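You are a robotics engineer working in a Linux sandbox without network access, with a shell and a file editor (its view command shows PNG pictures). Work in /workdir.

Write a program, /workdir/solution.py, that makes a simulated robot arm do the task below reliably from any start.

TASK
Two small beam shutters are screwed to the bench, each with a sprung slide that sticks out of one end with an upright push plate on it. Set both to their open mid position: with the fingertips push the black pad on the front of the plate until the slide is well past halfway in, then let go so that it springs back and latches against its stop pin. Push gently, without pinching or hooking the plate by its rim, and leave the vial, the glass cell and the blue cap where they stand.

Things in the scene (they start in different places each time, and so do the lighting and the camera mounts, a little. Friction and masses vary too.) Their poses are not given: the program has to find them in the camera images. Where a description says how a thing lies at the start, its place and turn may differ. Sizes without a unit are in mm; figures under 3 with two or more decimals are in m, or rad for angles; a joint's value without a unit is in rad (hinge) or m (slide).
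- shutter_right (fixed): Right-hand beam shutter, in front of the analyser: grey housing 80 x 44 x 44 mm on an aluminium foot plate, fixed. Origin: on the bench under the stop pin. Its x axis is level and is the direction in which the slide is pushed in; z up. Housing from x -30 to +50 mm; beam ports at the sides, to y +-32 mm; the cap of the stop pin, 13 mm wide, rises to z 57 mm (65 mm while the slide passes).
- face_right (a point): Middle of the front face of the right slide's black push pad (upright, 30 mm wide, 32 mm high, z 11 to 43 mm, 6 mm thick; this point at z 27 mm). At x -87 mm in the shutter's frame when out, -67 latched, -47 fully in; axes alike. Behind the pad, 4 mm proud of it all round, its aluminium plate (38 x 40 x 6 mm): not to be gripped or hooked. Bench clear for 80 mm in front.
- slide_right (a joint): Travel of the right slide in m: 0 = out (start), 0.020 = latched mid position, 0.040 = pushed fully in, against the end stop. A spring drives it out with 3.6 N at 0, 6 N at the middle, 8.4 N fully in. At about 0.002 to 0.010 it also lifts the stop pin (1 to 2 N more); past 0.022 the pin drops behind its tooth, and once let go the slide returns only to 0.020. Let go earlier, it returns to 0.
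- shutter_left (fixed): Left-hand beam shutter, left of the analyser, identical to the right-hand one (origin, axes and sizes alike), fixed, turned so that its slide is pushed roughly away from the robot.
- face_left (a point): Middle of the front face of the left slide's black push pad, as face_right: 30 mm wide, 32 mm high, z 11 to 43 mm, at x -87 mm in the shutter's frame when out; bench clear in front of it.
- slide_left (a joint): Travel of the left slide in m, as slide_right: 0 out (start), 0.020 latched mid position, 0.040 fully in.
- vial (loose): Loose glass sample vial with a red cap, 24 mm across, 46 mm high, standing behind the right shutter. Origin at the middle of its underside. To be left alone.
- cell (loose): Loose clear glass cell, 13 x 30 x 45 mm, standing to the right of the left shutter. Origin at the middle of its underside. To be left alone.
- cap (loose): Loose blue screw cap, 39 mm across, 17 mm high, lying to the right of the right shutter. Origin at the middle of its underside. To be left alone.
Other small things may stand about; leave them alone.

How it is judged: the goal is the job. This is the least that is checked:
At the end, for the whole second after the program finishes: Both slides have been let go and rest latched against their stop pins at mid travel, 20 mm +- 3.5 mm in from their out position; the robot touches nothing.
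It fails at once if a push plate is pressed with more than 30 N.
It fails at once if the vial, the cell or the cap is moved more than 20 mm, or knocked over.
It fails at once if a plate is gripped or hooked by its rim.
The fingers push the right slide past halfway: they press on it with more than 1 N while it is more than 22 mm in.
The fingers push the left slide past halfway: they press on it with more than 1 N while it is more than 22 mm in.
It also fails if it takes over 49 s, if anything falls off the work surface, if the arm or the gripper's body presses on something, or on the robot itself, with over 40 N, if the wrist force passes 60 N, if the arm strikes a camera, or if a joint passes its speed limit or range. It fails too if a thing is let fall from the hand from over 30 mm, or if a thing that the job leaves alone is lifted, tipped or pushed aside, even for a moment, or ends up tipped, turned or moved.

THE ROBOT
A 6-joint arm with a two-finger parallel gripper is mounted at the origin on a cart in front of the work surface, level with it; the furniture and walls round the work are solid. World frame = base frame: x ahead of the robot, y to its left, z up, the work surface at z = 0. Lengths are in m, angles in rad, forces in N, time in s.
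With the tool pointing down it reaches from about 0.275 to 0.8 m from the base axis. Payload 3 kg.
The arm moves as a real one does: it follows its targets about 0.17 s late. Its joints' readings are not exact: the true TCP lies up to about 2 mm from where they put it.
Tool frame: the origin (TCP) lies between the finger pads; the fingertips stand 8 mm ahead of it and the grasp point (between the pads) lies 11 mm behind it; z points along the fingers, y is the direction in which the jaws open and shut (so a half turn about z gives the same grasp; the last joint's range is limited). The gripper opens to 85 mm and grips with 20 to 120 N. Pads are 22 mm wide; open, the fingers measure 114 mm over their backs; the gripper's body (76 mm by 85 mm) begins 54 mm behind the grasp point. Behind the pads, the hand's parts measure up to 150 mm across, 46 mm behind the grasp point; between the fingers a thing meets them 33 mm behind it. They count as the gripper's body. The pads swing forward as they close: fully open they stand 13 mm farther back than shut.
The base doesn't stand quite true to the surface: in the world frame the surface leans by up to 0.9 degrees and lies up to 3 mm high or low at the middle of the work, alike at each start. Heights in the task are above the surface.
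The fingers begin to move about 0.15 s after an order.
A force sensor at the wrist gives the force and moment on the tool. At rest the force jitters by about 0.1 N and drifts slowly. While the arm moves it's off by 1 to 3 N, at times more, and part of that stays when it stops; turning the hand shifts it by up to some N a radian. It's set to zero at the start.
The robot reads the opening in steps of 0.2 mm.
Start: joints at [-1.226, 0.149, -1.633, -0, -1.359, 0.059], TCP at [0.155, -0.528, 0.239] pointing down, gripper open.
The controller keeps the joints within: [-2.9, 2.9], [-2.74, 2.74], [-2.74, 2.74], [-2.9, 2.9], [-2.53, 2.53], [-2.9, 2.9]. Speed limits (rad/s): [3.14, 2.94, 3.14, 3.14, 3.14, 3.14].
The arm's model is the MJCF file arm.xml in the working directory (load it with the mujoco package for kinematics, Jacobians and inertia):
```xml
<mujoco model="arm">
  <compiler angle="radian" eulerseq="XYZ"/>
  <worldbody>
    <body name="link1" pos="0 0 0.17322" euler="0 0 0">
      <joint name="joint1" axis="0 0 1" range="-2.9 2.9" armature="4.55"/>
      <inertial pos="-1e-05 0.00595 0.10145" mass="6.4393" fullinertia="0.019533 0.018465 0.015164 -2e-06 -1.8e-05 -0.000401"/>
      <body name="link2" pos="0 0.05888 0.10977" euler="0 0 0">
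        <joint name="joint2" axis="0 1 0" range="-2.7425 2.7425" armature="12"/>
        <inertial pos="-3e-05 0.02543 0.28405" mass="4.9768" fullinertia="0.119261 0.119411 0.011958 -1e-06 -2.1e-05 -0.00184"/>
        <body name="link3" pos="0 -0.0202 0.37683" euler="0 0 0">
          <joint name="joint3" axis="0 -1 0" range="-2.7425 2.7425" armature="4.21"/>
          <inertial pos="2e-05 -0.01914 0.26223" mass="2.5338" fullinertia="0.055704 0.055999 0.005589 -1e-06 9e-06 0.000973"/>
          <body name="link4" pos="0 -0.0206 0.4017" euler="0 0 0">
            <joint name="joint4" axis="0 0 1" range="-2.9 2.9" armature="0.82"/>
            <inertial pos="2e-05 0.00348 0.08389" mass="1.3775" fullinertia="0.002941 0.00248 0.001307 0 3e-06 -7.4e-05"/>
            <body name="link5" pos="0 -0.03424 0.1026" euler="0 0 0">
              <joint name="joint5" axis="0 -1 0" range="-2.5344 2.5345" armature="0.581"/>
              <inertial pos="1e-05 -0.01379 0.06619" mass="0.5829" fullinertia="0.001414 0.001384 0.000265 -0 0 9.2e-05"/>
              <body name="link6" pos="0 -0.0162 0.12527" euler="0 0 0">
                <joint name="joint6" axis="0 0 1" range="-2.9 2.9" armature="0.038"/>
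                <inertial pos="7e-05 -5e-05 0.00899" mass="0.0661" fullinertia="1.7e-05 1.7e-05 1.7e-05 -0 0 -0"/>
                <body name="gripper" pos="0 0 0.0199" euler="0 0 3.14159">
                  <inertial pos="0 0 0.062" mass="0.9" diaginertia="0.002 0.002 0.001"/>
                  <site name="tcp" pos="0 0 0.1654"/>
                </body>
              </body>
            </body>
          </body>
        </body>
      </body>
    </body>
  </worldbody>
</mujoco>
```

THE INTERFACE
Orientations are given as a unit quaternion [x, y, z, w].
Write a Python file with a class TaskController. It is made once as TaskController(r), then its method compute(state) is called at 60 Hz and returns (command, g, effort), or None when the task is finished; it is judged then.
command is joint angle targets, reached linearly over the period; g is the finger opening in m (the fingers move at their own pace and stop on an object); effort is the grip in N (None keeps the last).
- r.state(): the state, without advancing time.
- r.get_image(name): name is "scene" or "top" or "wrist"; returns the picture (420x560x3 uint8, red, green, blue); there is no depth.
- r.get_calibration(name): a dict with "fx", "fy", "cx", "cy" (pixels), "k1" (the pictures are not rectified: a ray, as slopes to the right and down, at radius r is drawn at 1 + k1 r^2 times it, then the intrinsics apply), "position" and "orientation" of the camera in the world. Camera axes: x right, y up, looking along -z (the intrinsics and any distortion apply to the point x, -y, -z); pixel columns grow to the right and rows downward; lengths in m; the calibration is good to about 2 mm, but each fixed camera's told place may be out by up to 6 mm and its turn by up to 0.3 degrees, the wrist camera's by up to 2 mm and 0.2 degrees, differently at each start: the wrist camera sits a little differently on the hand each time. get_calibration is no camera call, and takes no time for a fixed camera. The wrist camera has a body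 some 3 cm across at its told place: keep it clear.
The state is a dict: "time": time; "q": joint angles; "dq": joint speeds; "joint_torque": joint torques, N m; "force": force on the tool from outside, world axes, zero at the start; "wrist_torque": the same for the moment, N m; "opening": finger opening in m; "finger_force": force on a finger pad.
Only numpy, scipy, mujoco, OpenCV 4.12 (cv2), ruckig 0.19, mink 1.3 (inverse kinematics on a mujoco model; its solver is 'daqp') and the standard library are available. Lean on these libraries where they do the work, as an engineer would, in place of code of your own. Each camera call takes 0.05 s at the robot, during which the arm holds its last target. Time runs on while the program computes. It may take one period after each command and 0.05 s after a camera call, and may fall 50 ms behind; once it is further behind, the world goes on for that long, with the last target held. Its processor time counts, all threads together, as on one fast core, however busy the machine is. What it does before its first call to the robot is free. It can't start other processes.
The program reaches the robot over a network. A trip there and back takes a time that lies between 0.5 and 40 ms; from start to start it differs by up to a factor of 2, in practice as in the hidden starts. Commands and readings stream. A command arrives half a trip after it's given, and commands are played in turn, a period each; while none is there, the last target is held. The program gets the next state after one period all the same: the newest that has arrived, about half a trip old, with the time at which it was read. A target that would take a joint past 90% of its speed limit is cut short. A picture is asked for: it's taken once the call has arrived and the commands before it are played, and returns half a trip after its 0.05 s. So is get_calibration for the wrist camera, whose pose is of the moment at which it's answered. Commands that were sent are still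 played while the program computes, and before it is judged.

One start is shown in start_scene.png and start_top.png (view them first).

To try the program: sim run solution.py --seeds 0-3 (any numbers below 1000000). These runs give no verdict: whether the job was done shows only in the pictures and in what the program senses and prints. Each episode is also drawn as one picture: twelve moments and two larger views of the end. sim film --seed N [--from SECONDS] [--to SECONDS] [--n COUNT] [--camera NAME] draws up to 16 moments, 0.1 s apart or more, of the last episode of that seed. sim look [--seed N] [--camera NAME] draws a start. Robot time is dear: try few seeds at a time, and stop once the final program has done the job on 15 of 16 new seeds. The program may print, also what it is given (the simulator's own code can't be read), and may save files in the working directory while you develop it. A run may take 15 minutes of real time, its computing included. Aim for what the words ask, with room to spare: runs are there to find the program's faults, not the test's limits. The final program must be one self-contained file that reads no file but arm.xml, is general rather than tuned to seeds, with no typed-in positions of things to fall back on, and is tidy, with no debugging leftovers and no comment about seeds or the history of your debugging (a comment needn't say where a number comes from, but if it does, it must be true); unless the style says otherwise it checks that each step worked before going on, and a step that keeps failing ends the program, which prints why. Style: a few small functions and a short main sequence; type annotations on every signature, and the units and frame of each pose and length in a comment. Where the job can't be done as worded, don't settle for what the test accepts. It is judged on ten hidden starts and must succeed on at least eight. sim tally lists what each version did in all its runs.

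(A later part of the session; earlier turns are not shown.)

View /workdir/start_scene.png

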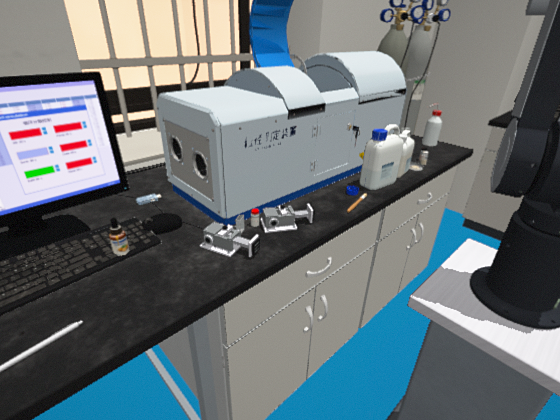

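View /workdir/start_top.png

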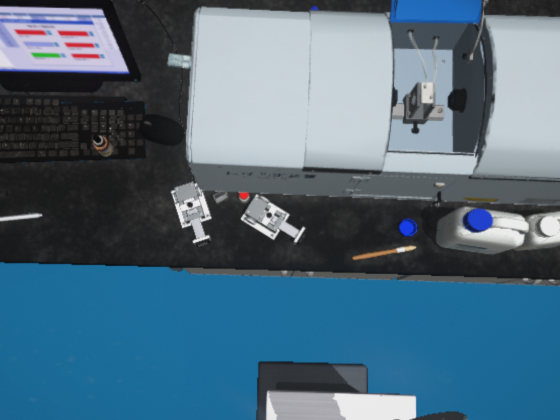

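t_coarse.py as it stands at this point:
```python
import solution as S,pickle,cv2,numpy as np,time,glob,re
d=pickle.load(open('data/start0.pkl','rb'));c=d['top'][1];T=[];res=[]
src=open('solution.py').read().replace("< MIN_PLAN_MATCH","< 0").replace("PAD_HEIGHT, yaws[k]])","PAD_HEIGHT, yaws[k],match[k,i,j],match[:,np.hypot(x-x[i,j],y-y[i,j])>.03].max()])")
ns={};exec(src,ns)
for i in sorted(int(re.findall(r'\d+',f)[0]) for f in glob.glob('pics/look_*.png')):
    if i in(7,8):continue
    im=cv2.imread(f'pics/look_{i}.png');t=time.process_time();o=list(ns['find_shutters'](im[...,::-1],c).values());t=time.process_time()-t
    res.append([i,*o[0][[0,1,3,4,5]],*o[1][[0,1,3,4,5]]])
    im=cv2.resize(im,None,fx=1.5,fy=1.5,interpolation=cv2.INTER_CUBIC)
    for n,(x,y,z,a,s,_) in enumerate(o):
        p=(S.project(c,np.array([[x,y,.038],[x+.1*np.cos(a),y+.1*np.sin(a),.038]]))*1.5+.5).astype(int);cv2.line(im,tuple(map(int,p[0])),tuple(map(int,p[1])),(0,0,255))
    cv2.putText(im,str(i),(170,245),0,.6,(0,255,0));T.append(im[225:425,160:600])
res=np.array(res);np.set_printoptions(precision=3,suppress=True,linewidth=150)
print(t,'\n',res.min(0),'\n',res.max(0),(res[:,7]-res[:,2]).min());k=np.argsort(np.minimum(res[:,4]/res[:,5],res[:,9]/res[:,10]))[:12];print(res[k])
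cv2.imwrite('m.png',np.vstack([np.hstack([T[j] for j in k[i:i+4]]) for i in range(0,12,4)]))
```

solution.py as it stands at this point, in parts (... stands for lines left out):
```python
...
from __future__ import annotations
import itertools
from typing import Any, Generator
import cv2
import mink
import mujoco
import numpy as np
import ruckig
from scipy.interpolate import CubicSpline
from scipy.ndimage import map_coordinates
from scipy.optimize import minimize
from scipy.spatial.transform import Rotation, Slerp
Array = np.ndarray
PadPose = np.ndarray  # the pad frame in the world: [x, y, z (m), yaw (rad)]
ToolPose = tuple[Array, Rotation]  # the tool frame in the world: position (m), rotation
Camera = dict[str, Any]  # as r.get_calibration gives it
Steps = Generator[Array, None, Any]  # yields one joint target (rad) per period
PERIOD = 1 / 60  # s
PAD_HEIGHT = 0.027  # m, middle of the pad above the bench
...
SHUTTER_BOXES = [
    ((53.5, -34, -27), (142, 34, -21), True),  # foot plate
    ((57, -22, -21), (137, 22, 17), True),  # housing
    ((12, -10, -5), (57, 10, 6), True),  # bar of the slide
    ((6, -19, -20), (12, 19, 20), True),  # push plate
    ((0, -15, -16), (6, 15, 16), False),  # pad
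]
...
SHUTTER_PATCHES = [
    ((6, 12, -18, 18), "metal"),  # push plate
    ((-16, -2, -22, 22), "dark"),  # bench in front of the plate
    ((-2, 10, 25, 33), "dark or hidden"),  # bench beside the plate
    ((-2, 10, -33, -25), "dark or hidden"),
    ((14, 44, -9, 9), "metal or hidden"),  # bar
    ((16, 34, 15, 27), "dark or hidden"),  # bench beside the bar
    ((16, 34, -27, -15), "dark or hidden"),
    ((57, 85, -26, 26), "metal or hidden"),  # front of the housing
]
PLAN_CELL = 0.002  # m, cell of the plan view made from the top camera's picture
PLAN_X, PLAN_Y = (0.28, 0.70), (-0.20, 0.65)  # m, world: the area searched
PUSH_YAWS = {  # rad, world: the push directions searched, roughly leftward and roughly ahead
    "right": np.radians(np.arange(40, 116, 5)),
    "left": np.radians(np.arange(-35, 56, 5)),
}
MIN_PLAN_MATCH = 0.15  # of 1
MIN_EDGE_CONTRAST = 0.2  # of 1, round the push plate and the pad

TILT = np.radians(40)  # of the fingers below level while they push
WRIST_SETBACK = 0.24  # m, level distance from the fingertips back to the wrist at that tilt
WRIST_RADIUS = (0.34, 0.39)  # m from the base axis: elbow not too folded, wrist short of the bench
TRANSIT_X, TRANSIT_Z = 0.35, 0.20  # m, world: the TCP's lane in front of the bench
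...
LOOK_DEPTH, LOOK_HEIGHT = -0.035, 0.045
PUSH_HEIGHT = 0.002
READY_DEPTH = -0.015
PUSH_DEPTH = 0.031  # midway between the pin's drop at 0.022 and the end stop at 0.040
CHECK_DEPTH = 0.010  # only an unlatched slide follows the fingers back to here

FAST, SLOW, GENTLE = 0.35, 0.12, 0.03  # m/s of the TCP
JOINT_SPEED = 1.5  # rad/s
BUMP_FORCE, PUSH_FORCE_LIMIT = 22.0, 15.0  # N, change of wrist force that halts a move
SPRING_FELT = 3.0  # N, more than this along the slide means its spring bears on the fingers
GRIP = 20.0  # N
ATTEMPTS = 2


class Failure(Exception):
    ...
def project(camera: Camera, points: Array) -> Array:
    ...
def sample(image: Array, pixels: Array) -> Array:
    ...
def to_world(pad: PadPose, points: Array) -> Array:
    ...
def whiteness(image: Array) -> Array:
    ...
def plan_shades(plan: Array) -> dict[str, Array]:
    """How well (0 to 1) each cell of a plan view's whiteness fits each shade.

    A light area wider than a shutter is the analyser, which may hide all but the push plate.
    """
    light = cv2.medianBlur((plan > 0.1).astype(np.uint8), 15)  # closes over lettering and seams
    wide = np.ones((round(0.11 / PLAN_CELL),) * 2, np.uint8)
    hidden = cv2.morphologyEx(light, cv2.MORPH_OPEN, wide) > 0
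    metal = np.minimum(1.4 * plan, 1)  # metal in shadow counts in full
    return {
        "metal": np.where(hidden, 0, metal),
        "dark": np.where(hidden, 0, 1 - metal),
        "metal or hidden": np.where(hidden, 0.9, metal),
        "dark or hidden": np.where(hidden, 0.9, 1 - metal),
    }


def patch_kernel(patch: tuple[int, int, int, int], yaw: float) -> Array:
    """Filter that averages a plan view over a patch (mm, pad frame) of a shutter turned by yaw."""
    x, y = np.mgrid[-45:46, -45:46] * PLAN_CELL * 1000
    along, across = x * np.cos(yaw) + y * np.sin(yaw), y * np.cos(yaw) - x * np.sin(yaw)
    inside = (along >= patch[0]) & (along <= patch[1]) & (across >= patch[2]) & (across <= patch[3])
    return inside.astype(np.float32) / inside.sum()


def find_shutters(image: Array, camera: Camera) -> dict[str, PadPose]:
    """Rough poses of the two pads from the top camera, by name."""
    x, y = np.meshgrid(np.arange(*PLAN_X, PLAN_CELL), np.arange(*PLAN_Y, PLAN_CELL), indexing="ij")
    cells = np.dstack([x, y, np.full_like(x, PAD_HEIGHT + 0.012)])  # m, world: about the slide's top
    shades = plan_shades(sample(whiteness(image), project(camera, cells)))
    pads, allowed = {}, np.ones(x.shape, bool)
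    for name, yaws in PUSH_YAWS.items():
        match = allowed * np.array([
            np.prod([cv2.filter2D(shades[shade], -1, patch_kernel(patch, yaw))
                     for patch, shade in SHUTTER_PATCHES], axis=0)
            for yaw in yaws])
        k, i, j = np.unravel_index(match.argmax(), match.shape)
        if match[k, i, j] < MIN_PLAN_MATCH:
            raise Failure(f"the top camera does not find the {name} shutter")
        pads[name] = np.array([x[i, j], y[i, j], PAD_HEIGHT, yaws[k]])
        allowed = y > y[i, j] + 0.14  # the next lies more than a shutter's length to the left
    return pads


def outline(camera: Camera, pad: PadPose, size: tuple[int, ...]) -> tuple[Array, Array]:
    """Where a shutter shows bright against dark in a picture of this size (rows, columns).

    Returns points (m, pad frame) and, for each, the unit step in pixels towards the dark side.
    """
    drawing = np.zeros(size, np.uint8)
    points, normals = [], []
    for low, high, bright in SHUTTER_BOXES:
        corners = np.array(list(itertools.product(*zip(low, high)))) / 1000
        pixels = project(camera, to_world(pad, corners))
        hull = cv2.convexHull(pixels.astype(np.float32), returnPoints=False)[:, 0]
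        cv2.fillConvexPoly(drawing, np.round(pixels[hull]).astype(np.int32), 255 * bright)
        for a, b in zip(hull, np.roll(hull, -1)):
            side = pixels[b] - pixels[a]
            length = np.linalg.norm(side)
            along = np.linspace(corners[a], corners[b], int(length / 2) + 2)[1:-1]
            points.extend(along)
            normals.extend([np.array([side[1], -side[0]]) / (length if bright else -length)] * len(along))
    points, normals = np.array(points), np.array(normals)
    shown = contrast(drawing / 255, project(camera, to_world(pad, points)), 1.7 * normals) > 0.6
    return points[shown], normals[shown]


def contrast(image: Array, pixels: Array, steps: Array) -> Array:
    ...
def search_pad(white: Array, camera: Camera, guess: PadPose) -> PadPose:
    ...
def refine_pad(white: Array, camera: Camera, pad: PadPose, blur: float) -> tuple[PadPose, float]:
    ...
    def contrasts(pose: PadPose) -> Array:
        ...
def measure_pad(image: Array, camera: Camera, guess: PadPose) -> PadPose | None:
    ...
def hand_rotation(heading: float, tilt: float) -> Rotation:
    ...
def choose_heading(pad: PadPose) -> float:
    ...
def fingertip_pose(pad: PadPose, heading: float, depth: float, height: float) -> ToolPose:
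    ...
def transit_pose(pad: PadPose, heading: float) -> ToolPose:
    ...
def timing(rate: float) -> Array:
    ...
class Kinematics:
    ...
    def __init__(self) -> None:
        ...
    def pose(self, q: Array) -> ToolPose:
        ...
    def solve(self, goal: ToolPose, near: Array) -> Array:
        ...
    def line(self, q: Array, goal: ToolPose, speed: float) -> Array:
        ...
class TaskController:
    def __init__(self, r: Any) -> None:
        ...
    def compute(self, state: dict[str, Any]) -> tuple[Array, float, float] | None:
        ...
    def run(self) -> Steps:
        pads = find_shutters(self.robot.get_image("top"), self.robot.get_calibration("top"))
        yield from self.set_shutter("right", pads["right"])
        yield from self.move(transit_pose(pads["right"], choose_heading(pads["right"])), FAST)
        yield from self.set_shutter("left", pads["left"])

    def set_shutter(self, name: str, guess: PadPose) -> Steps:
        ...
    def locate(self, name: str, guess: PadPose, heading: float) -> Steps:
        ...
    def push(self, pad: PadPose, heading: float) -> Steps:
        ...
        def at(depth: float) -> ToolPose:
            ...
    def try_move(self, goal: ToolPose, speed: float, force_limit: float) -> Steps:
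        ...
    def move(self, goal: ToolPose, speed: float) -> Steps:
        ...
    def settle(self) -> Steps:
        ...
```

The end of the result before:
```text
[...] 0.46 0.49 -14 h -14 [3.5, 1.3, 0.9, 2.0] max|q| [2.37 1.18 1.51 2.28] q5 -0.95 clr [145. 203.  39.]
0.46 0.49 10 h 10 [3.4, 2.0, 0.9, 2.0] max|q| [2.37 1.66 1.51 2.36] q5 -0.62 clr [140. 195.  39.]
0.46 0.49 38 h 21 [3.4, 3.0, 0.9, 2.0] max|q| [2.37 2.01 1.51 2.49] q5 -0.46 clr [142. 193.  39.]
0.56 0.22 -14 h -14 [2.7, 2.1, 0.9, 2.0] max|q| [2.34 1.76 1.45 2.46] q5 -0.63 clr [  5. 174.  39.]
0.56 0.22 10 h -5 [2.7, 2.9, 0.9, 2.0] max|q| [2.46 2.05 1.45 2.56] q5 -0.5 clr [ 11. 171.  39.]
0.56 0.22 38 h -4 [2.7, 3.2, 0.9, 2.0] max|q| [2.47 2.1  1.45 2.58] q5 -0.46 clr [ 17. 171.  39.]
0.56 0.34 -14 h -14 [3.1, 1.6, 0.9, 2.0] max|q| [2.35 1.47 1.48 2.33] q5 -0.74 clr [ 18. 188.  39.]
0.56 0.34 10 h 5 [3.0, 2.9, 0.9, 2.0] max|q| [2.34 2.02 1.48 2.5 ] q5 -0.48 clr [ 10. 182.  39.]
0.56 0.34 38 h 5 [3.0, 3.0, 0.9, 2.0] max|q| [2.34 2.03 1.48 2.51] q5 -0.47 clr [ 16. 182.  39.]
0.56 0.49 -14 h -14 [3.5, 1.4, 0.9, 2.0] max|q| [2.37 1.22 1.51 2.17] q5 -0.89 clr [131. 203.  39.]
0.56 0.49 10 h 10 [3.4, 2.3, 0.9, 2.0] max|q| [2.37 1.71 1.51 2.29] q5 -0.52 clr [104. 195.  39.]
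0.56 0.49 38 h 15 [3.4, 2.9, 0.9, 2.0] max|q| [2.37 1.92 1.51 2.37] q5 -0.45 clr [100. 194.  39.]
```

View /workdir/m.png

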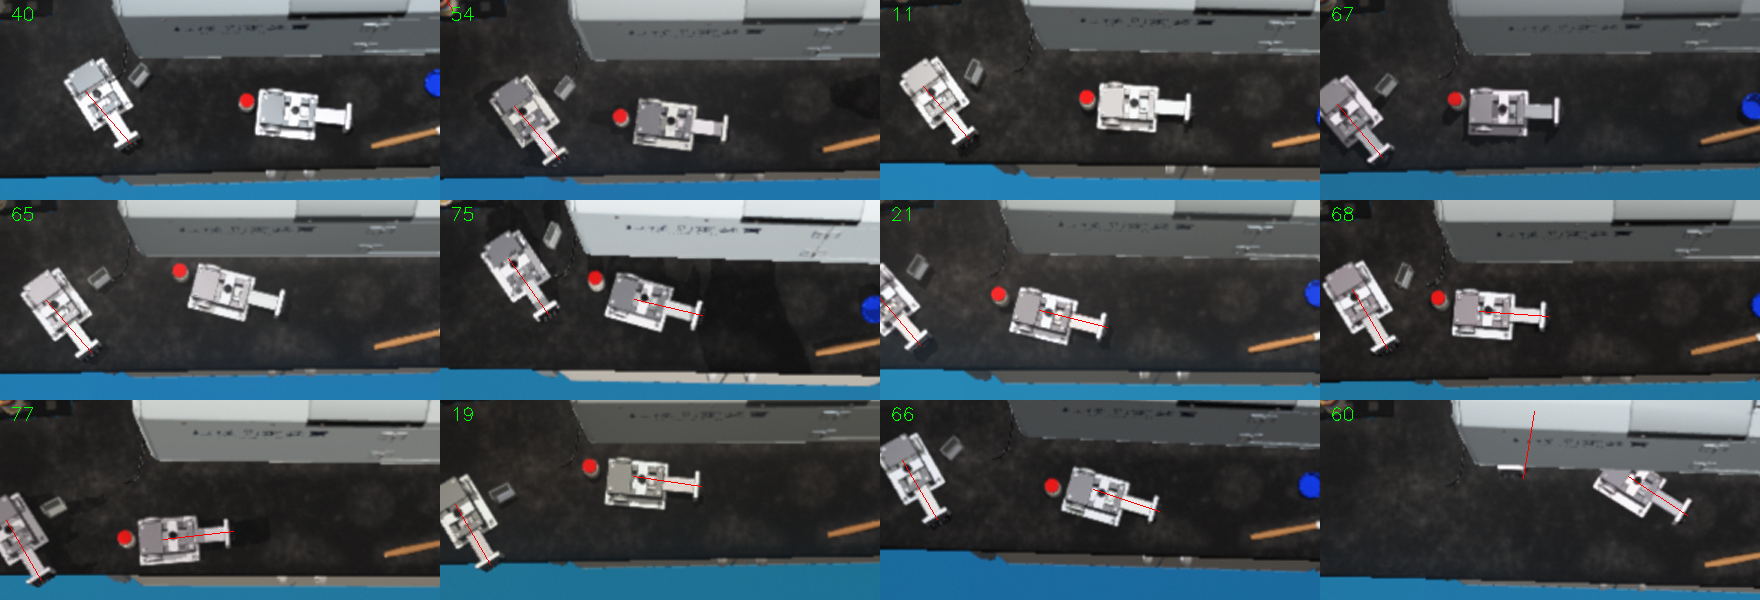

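```bash
cd /workdir; cat > t_h.py <<'E'
from solution import *
import pickle
c=pickle.load(open('data/start0.pkl','rb'))['top'][1];T=[]
for i in (60,22,1):
    im=cv2.imread(f'pics/look_{i}.png')[...,::-1]
    x, y = np.meshgrid(np.arange(*PLAN_X, PLAN_CELL), np.arange(*PLAN_Y, PLAN_CELL), indexing="ij")
    cells = np.dstack([x, y, np.full_like(x, PAD_HEIGHT + 0.012)])
    pl=sample(whiteness(im), project(c, cells));sh=plan_shades(pl)
    T.append(np.hstack([(k[90:170,170:290]*255).astype('u1') for k in (pl,sh['metal'],sh['dark'])]))
cv2.imwrite('m.png',cv2.resize(np.vstack(T),None,fx=5,fy=5,interpolation=0))
E
python t_h.py
```

View /workdir/m.png

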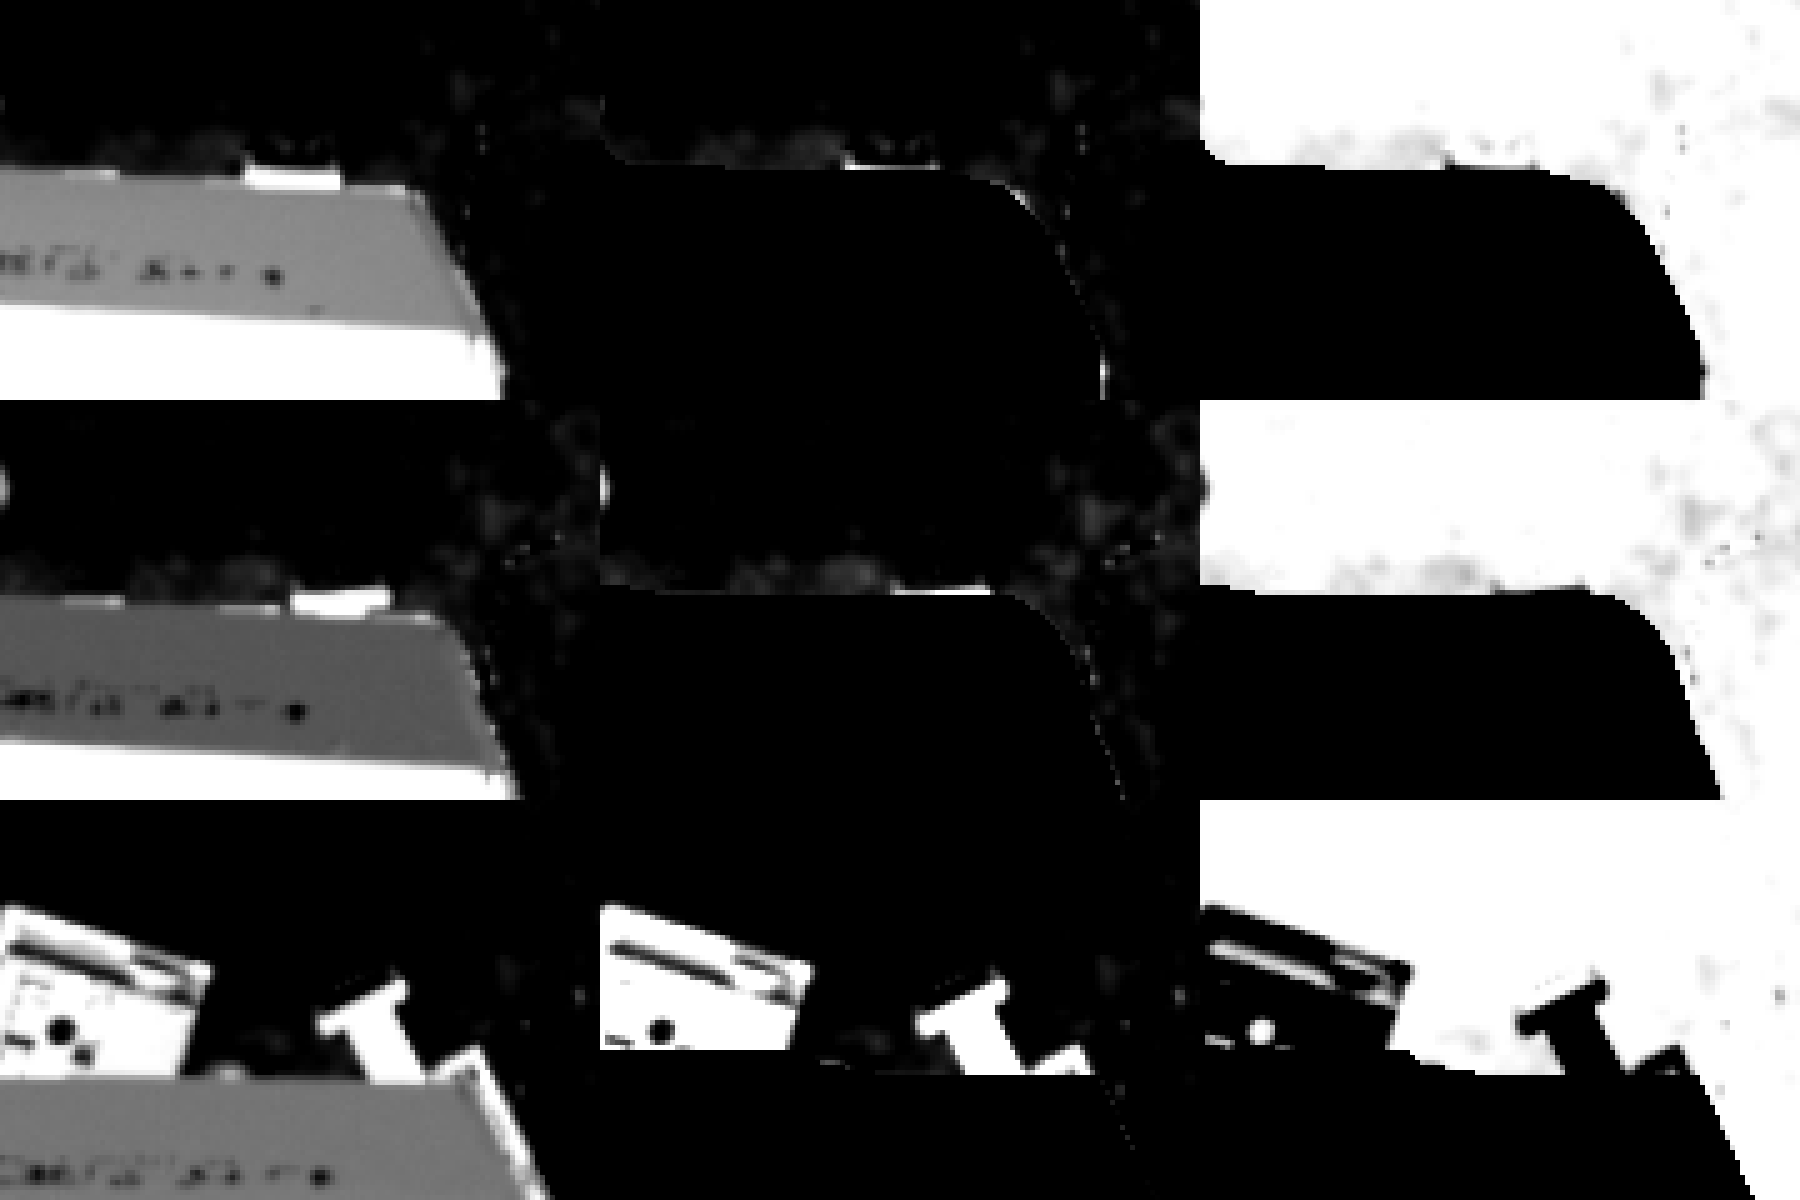

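```bash
cd /workdir; python - <<'E'
s=open('solution.py').read()
a=s.index('    light = cv2.medianBlur');b=s.index('def patch_kernel')
s=s[:a]+'''    plain = cv2.medianBlur(np.uint8(255 * plan), 9)  # without lettering and seams
    wide = np.ones((round(0.11 / PLAN_CELL),) * 2, np.uint8)
    backdrop = cv2.morphologyEx(plain, cv2.MORPH_OPEN, wide) / np.float32(255)
    hidden = backdrop > 0.17
    metal = np.clip(1.4 * (plan - backdrop), 0, 1)  # metal in shadow counts in full
    return {
        "metal": metal,
        "dark": np.where(hidden, 0, 1 - metal),
        "metal or hidden": np.where(hidden, 0.9, metal),
        "dark or hidden": np.where(hidden, 0.9, 1 - metal),
    }


'''+s[b:]
a=s.index('def find_shutters');b=s.index('def outline')
s=s[:a]+'''def match_plan(shades: dict[str, Array], yaw: float) -> Array:
    """For each cell of the plan view, how well (0 to 1) a pad there with this yaw (rad) fits."""
    return np.prod([cv2.filter2D(shades[shade], -1, patch_kernel(patch, yaw))
                    for patch, shade in SHUTTER_PATCHES], axis=0)


def find_shutters(image: Array, camera: Camera) -> tuple[PadPose, PadPose]:
    """Rough poses of the right and the left pad from the top camera."""
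    xs, ys = np.arange(*PLAN_X, PLAN_CELL), np.arange(*PLAN_Y, PLAN_CELL)  # m, world
    cells = np.dstack(np.broadcast_arrays(xs[:, None], ys, PAD_HEIGHT + 0.012))  # the slide's top
    shades = plan_shades(sample(whiteness(image), project(camera, cells)))
    right, left = (np.array([match_plan(shades, yaw) for yaw in yaws]) for yaws in PUSH_YAWS)
    pairs = np.outer(right.max(axis=(0, 1)), left.max(axis=(0, 1))) * (ys > ys[:, None] + MIN_SPACING)
    pads = []
    for match, yaws, j in zip((right, left), PUSH_YAWS, np.unravel_index(pairs.argmax(), pairs.shape)):
        k, i = np.unravel_index(match[..., j].argmax(), match.shape[:2])
        if match[k, i, j] < MIN_PLAN_MATCH:
            raise Failure("the top camera does not show both shutters")
        pads.append(np.array([xs[i], ys[j], PAD_HEIGHT, yaws[k]]))
    return pads[0], pads[1]


'''+s[b:]
a=s.index('PUSH_YAWS = {');b=s.index('MIN_PLAN_MATCH =')
s=s[:a]+'''# rad, world: the push directions searched, roughly leftward (right shutter) and ahead (left one)
PUSH_YAWS = (np.radians(np.arange(40, 116, 5)), np.radians(np.arange(-35, 56, 5)))
MIN_SPACING = 0.14  # m along world y between the pads: a shutter's length
'''+s[b:]
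s=s.replace('pads = find_shutters(','right, left = find_shutters(').replace('pads["right"]','right').replace('pads["left"]','left')
open('solution.py','w').write(s)
s=open('t_coarse.py').read()
s=s.replace("match[:,np.hypot(x-x[i,j],y-y[i,j])>.03].max()","match[:,(np.hypot(xs[:,None]-xs[i],ys-ys[j])>.03)&((ys>pads[0][1]+.14) if pads else (ys<ys[j]+.15))].max()").replace("c).values())","c))")
open('t_coarse.py','w').write(s)
E
python t_coarse.py
```

View /workdir/m.png

```text
1.441553283999994 
 [ 1.     0.39  -0.008  0.96   0.691  0.116  0.36   0.232 -0.175  0.469  0.05 ] 
 [80.     0.524  0.244  1.658  0.969  0.319  0.534  0.5    0.698  0.983  0.512] 0.17600000000000016
[[61.     0.458  0.046  1.134  0.748  0.153  0.464  0.408  0.087  0.674  0.466]
 [32.     0.456  0.088  1.309  0.9    0.235  0.43   0.364  0.087  0.786  0.475]
 [27.     0.43   0.108  1.134  0.891  0.318  0.464  0.438  0.     0.791  0.439]
 [29.     0.412 -0.004  1.134  0.921  0.123  0.478  0.25  -0.087  0.931  0.512]
 [59.     0.45   0.024  1.396  0.821  0.155  0.468  0.312 -0.087  0.799  0.37 ]
 [69.     0.444  0.04   1.222  0.943  0.135  0.454  0.376 -0.087  0.916  0.422]
 [22.     0.414  0.     0.96   0.865  0.186  0.53   0.274  0.087  0.585  0.248]
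 [28.     0.49   0.014  1.222  0.887  0.116  0.494  0.308  0.087  0.879  0.368]
 [31.     0.412  0.072  1.134  0.79   0.319  0.404  0.382  0.262  0.788  0.093]
 [25.     0.46   0.01   1.309  0.961  0.246  0.48   0.304  0.     0.944  0.379]
 [63.     0.454  0.032  1.396  0.847  0.182  0.47   0.422  0.     0.797  0.317]
 [ 1.     0.522  0.08   1.222  0.892  0.195  0.534  0.28   0.436  0.821  0.319]]
```

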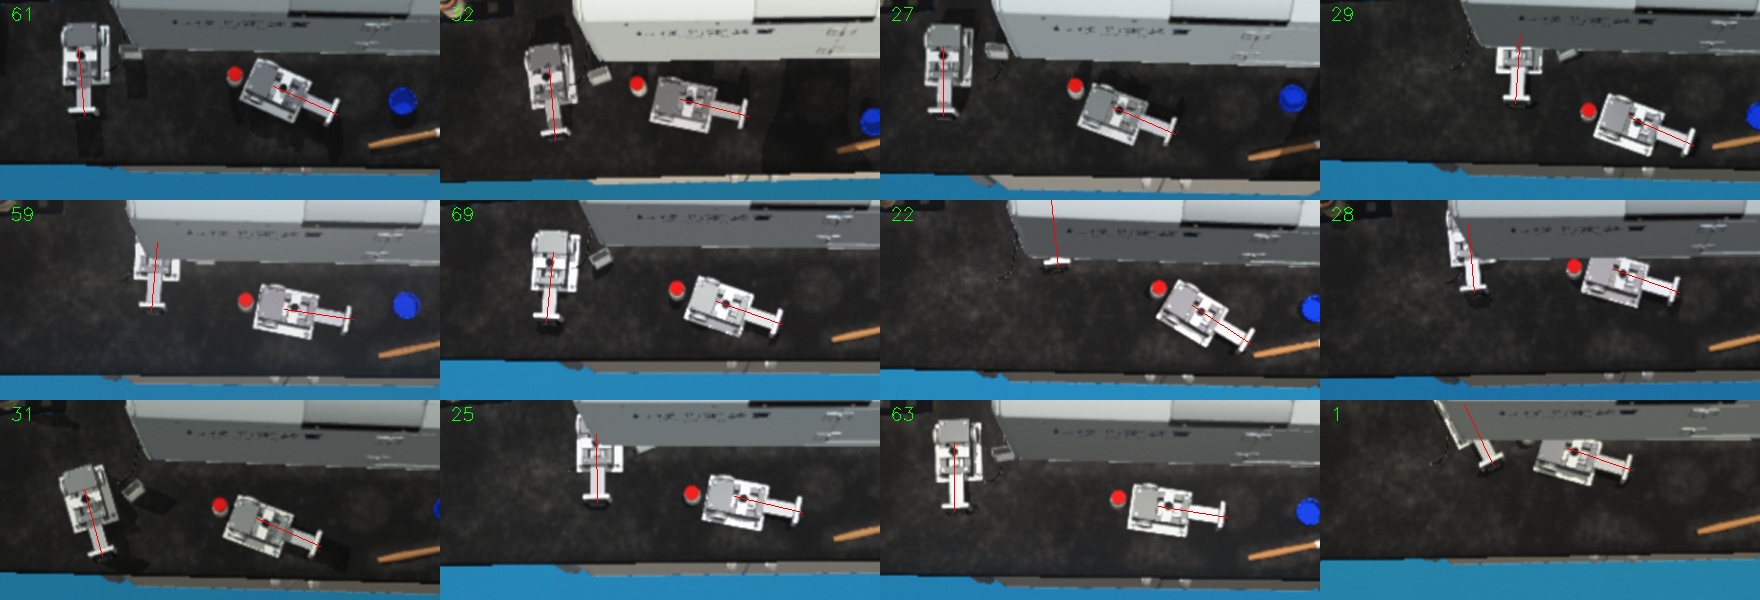

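```bash
cd /workdir; sed -i 's/np.where(hidden, 0.9,/np.where(hidden, 0.85,/; s/^MIN_SPACING = .*/MIN_SPACING = 0.12  # m along world y between the two pads/' solution.py
cat > devtail.py <<'E'

import pickle,os
_Base=TaskController
class TaskController(_Base):
    def __init__(s,r):
        s.log=[];s.pics=[];s.pads=[];s.phase=None
        super().__init__(r)
    def compute(s,st):
        s.log.append((st['time'],np.array(st['q']),np.array(st['force']),s.phase))
        out=super().compute(st)
        if out is None:
            n='%d_%d'%tuple(s.pads[0][0][:2]*1e4) if s.pads else 'none'
            pickle.dump((s.log,s.pics,s.pads),open(f'data/run_{n}.pkl','wb'));print('saved',n)
        return out
    def snap(s):
        s.pics.append((s.robot.get_image('wrist'),s.robot.get_calibration('wrist')));return s.pics[-1]
    def locate(s,name,guess,h):
        try: pad=yield from super().locate(name,guess,h)
        finally: im,c=s.snap()
        s.pads.append((pad,h,guess))
        print(name,'guess',(guess*[1e3,1e3,1e3,57.3]).round(),'pad',(pad*[1e3,1e3,1e3,57.3]).round(1),'h',round(h*57.3),'contrast',round(refine_pad(whiteness(im),c,pad,.7)[1],2))
        return pad
    def settle(s):
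        f=yield from super().settle()
        if s.phase is not None:
            s.fs.append(f)
            if len(s.fs)==2: s.snap()
        return f
    def push(s,pad,h):
        s.phase=len(s.pads)-1;s.fs=[]
        ok=yield from super().push(pad,h)
        s.phase=None
        print('  forces (pad frame, rel. free): ready/pressed/eased',Rotation.from_euler('z',-pad[3]).apply(np.array(s.fs[:3])-s.fs[3]).round(1).tolist(),ok)
        return ok
    def set_shutter(s,name,guess):
        yield from super().set_shutter(name,guess)
        yield from s.settle()
        im,c=s.snap();pad=s.pads[-1][0];w=cv2.GaussianBlur(whiteness(im),(0,0),.8);sc=[]
        P,n=outline(c,pad,w.shape);k=P[:,0]<.0125;ts=np.arange(-.004,.042,.00025)
        sc=[contrast(w,project(c,to_world(pad,P[k]+[t,0,0])),n[k]).mean() for t in ts]
        print('  travel mm',round(ts[np.argmax(sc)]*1e3,2),'score',round(max(sc),2))
E
cat solution.py devtail.py > dev.py; sim run dev.py --seeds 2
```

```text
seed 2: ran (32.16 s, 2.02 s of it while the program computed)
  peaks (forces smoothed over 0.04 s; joint_speed as a share of its limit): {'wrist_N': 9.14, 'joint_speed': 0.46}
  printed:
    right guess [446.  84.  27.  65.] pad [443.1  81.7  21.7  66.6] h 65 contrast 0.59
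      forces (pad frame, rel. free): ready/pressed/eased [[-0.2, 0.3, 0.1], [-7.5, 2.3, -2.2], [-0.1, -0.3, 0.1]] True
    The right shutter is latched.
      travel mm 20.0 score 0.45
    left guess [440. 442.  27.   0.] pad [434.  441.4  21.9  -0.6] h 0 contrast 0.67
      forces (pad frame, rel. free): ready/pressed/eased [[-0.3, 0.1, 0.3], [-7.6, -1.4, 2.6], [-0.4, -0.1, -0.3]] True
    The left shutter is latched.
      travel mm 20.0 score 0.51
    saved 4431_816
seed 2 drawn, picture: /workdir/pics/film_4_2.png
1 run
```

```bash
cd /workdir; cat > show.py <<'E'
import sys,pickle
from solution import *
K=Kinematics();rows=[]
for n in sys.argv[1:]:
    log,pics,pads=pickle.load(open(f'data/run_{n}.pkl','rb'))
    T=[cv2.resize(p[0][130:330,170:370,::-1],None,fx=1.5,fy=1.5,interpolation=cv2.INTER_CUBIC) for p in pics][:6]
    T+=[np.zeros_like(T[0])]*(6-len(T));rows.append(np.hstack(T))
    for k,(pad,h,g) in enumerate(pads):
        p0=fingertip_pose(pad,h,0,PUSH_HEIGHT)[0];Rz=Rotation.from_euler('z',-pad[3])
        L=[(Rz.apply(K.pose(q)[0]-p0)*1e3,Rz.apply(f)) for t,q,f,ph in log if ph==k]
        if not L: continue
        P=np.array([a for a,b in L]);F=np.array([b for a,b in L]);F-=F[-1];top=P[:,0].argmax()
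        i=[j for j in range(top) if P[j,0]>-12 and abs(P[j,2])<3 and F[j,0]<-2.2]
        o=[j for j in range(top,len(P)) if F[j,0]>-2.5]
        print(n,k,'touch at %.1f'%P[i[0],0],'max depth %.1f'%P[top,0],'let go at %.1f'%P[o[0],0],'peak F',np.abs(F[i[0]:]).max(0).round(1))
cv2.imwrite('m.png',np.vstack(rows))
E
python show.py 4431_816
```

View /workdir/m.png

View /workdir/pics/film_4_2.png

```text
4431_816 0 touch at 1.5 max depth 30.4 let go at 20.6 peak F [7.9 6.5 4.1]
4431_816 1 touch at 1.5 max depth 30.6 let go at 21.1 peak F [7.8 6.4 5.7]
```

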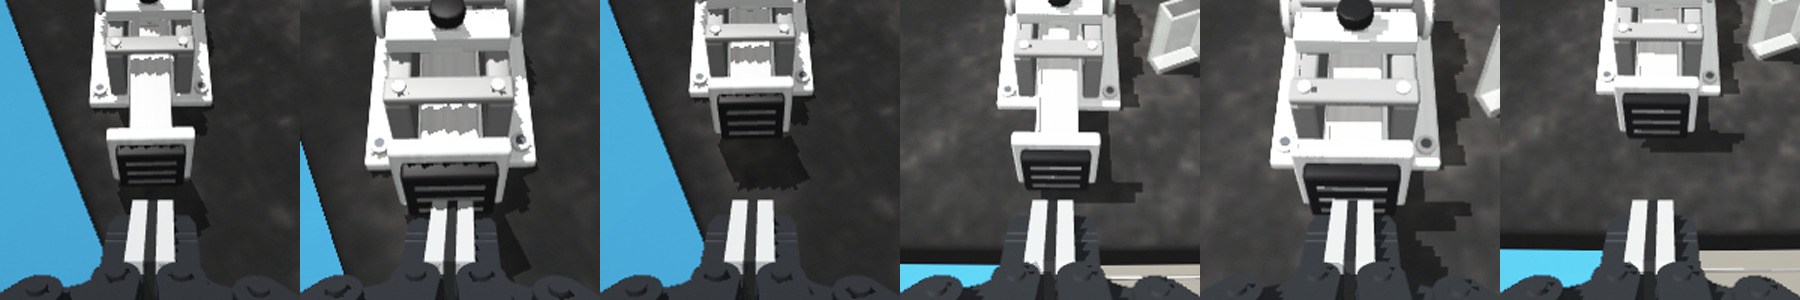

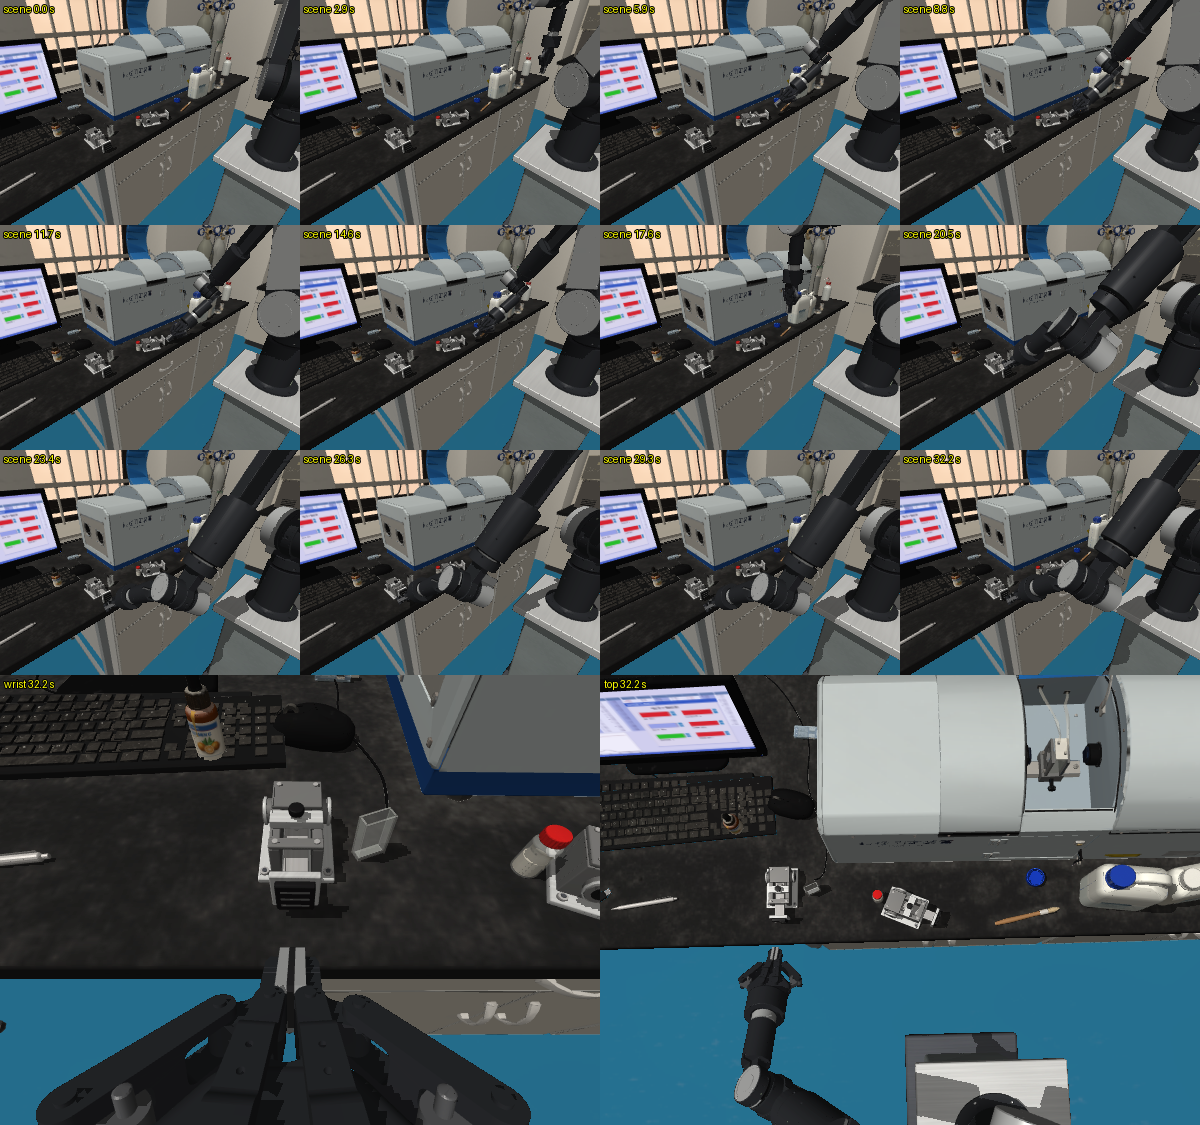

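```bash
cd /workdir; sed -i 's/= 22.0, 15.0/= 22.0, 18.0/; s/^PUSH_HEIGHT = .*/PUSH_HEIGHT = 0.003/' solution.py; cat solution.py devtail.py > dev.py; sim run dev.py --seeds 1,101,139,151
```

```text
seed 1: ran (33.17 s, 2.07 s of it while the program computed)
  peaks (forces smoothed over 0.04 s; joint_speed as a share of its limit): {'wrist_N': 9.71, 'joint_speed': 0.47}
  printed:
    right guess [522.  80.  27.  70.] pad [527.9  73.5  22.   73.4] h 52 contrast 0.6
      forces (pad frame, rel. free): ready/pressed/eased [[-0.4, -0.1, 0.6], [-7.8, -0.9, 5.7], [-0.3, -0.1, 0.4]] True
    The right shutter is latched.
      travel mm 20.0 score 0.47
    left guess [534. 280.  27.  25.] pad [537.6 276.3  22.4  26.8] h 1 contrast 0.51
      forces (pad frame, rel. free): ready/pressed/eased [[-0.3, -0.1, -0.1], [-7.3, 0.7, 4.9], [0.2, -0.6, -0.0]] True
    The left shutter is latched.
      travel mm 20.0 score 0.42
    saved 5278_734
seed 101: ran (32.38 s, 2.05 s of it while the program computed)
  peaks (forces smoothed over 0.04 s; joint_speed as a share of its limit): {'wrist_N': 10.17, 'joint_speed': 0.47}
  printed:
    right guess [452. -14.  27.  55.] pad [453.9 -14.7  22.8  59.9] h 55 contrast 0.62
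      forces (pad frame, rel. free): ready/pressed/eased [[-0.4, 0.5, 0.3], [-7.5, -1.5, 7.2], [-0.4, 0.3, 0.2]] True
    The right shutter is latched.
      travel mm 19.75 score 0.49
    left guess [562. 272.  27.   5.] pad [559.4 275.5  22.4   6.2] h -1 contrast 0.53
      forces (pad frame, rel. free): ready/pressed/eased [[0.0, 0.0, -0.3], [-6.7, -0.4, 4.5], [0.5, -0.0, -0.4]] True
    The left shutter is latched.
      travel mm 13.5 score 0.12
    saved 4538_-146
seed 139: ran (32.88 s, 2.07 s of it while the program computed)
  peaks (forces smoothed over 0.04 s; joint_speed as a share of its limit): {'wrist_N': 9.28, 'joint_speed': 0.47}
  printed:
    right guess [514.   2.  27.  65.] pad [510.    6.8  23.1  59.1] h 47 contrast 0.63
      forces (pad frame, rel. free): ready/pressed/eased [[-0.3, 0.2, -0.0], [-7.5, -1.9, 4.6], [-0.5, 0.0, -0.2]] True
    The right shutter is latched.
      travel mm 19.75 score 0.53
    left guess [564. 264.  27.   5.] pad [562.7 270.1  21.9  -0.7] h -1 contrast 0.66
      forces (pad frame, rel. free): ready/pressed/eased [[-0.3, 0.1, 0.1], [-7.9, -2.2, 5.0], [-0.5, -0.5, 0.2]] True
    The left shutter is latched.
      travel mm 10.0 score 0.17
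    saved 5099_68
seed 151: ran (32.47 s, 2.01 s of it while the program computed)
  peaks (forces smoothed over 0.04 s; joint_speed as a share of its limit): {'wrist_N': 9.3, 'joint_speed': 0.47}
  printed:
    right guess [454.  14.  27.  60.] pad [455.8  10.   22.9  59.3] h 60 contrast 0.67
      forces (pad frame, rel. free): ready/pressed/eased [[-0.2, -0.1, 0.0], [-7.3, -1.4, 2.2], [0.2, 0.1, 0.1]] True
    The right shutter is latched.
      travel mm 20.25 score 0.51
    left guess [530. 294.  27.  10.] pad [533.3 293.8  21.8  11.2] h 3 contrast 0.6
      forces (pad frame, rel. free): ready/pressed/eased [[-0.0, -0.2, 0.2], [-7.5, -1.4, 4.9], [-0.2, -0.3, -0.4]] True
    The left shutter is latched.
      travel mm 19.5 score 0.49
    saved 4557_100
seed 1 drawn, picture: /workdir/pics/film_8_1.png
seed 101 drawn, picture: /workdir/pics/film_8_101.png
seed 139 drawn, picture: /workdir/pics/film_8_139.png
seed 151 drawn, picture: /workdir/pics/film_8_151.png
4 run
```

```bash
cd /workdir; python show.py 5278_734 4538_-146 5099_68 4557_100
```

View /workdir/m.png

View /workdir/pics/film_8_139.png

```text
5278_734 0 touch at 0.8 max depth 30.3 let go at 20.5 peak F [8.  4.4 6.2]
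5278_734 1 touch at 0.6 max depth 30.9 let go at 20.1 peak F [7.6 3.9 7.6]
4538_-146 0 touch at 1.4 max depth 30.7 let go at 21.0 peak F [7.6 3.6 7.3]
4538_-146 1 touch at 1.2 max depth 30.8 let go at 20.7 peak F [6.8 4.1 7.2]
5099_68 0 touch at 1.7 max depth 30.1 let go at 21.0 peak F [7.9 5.7 5.9]
5099_68 1 touch at 1.4 max depth 30.9 let go at 20.7 peak F [8.  2.7 6.8]
4557_100 0 touch at 2.0 max depth 30.4 let go at 21.2 peak F [7.5 6.3 6. ]
4557_100 1 touch at 0.3 max depth 30.8 let go at 19.5 peak F [7.7 3.9 7.4]
```

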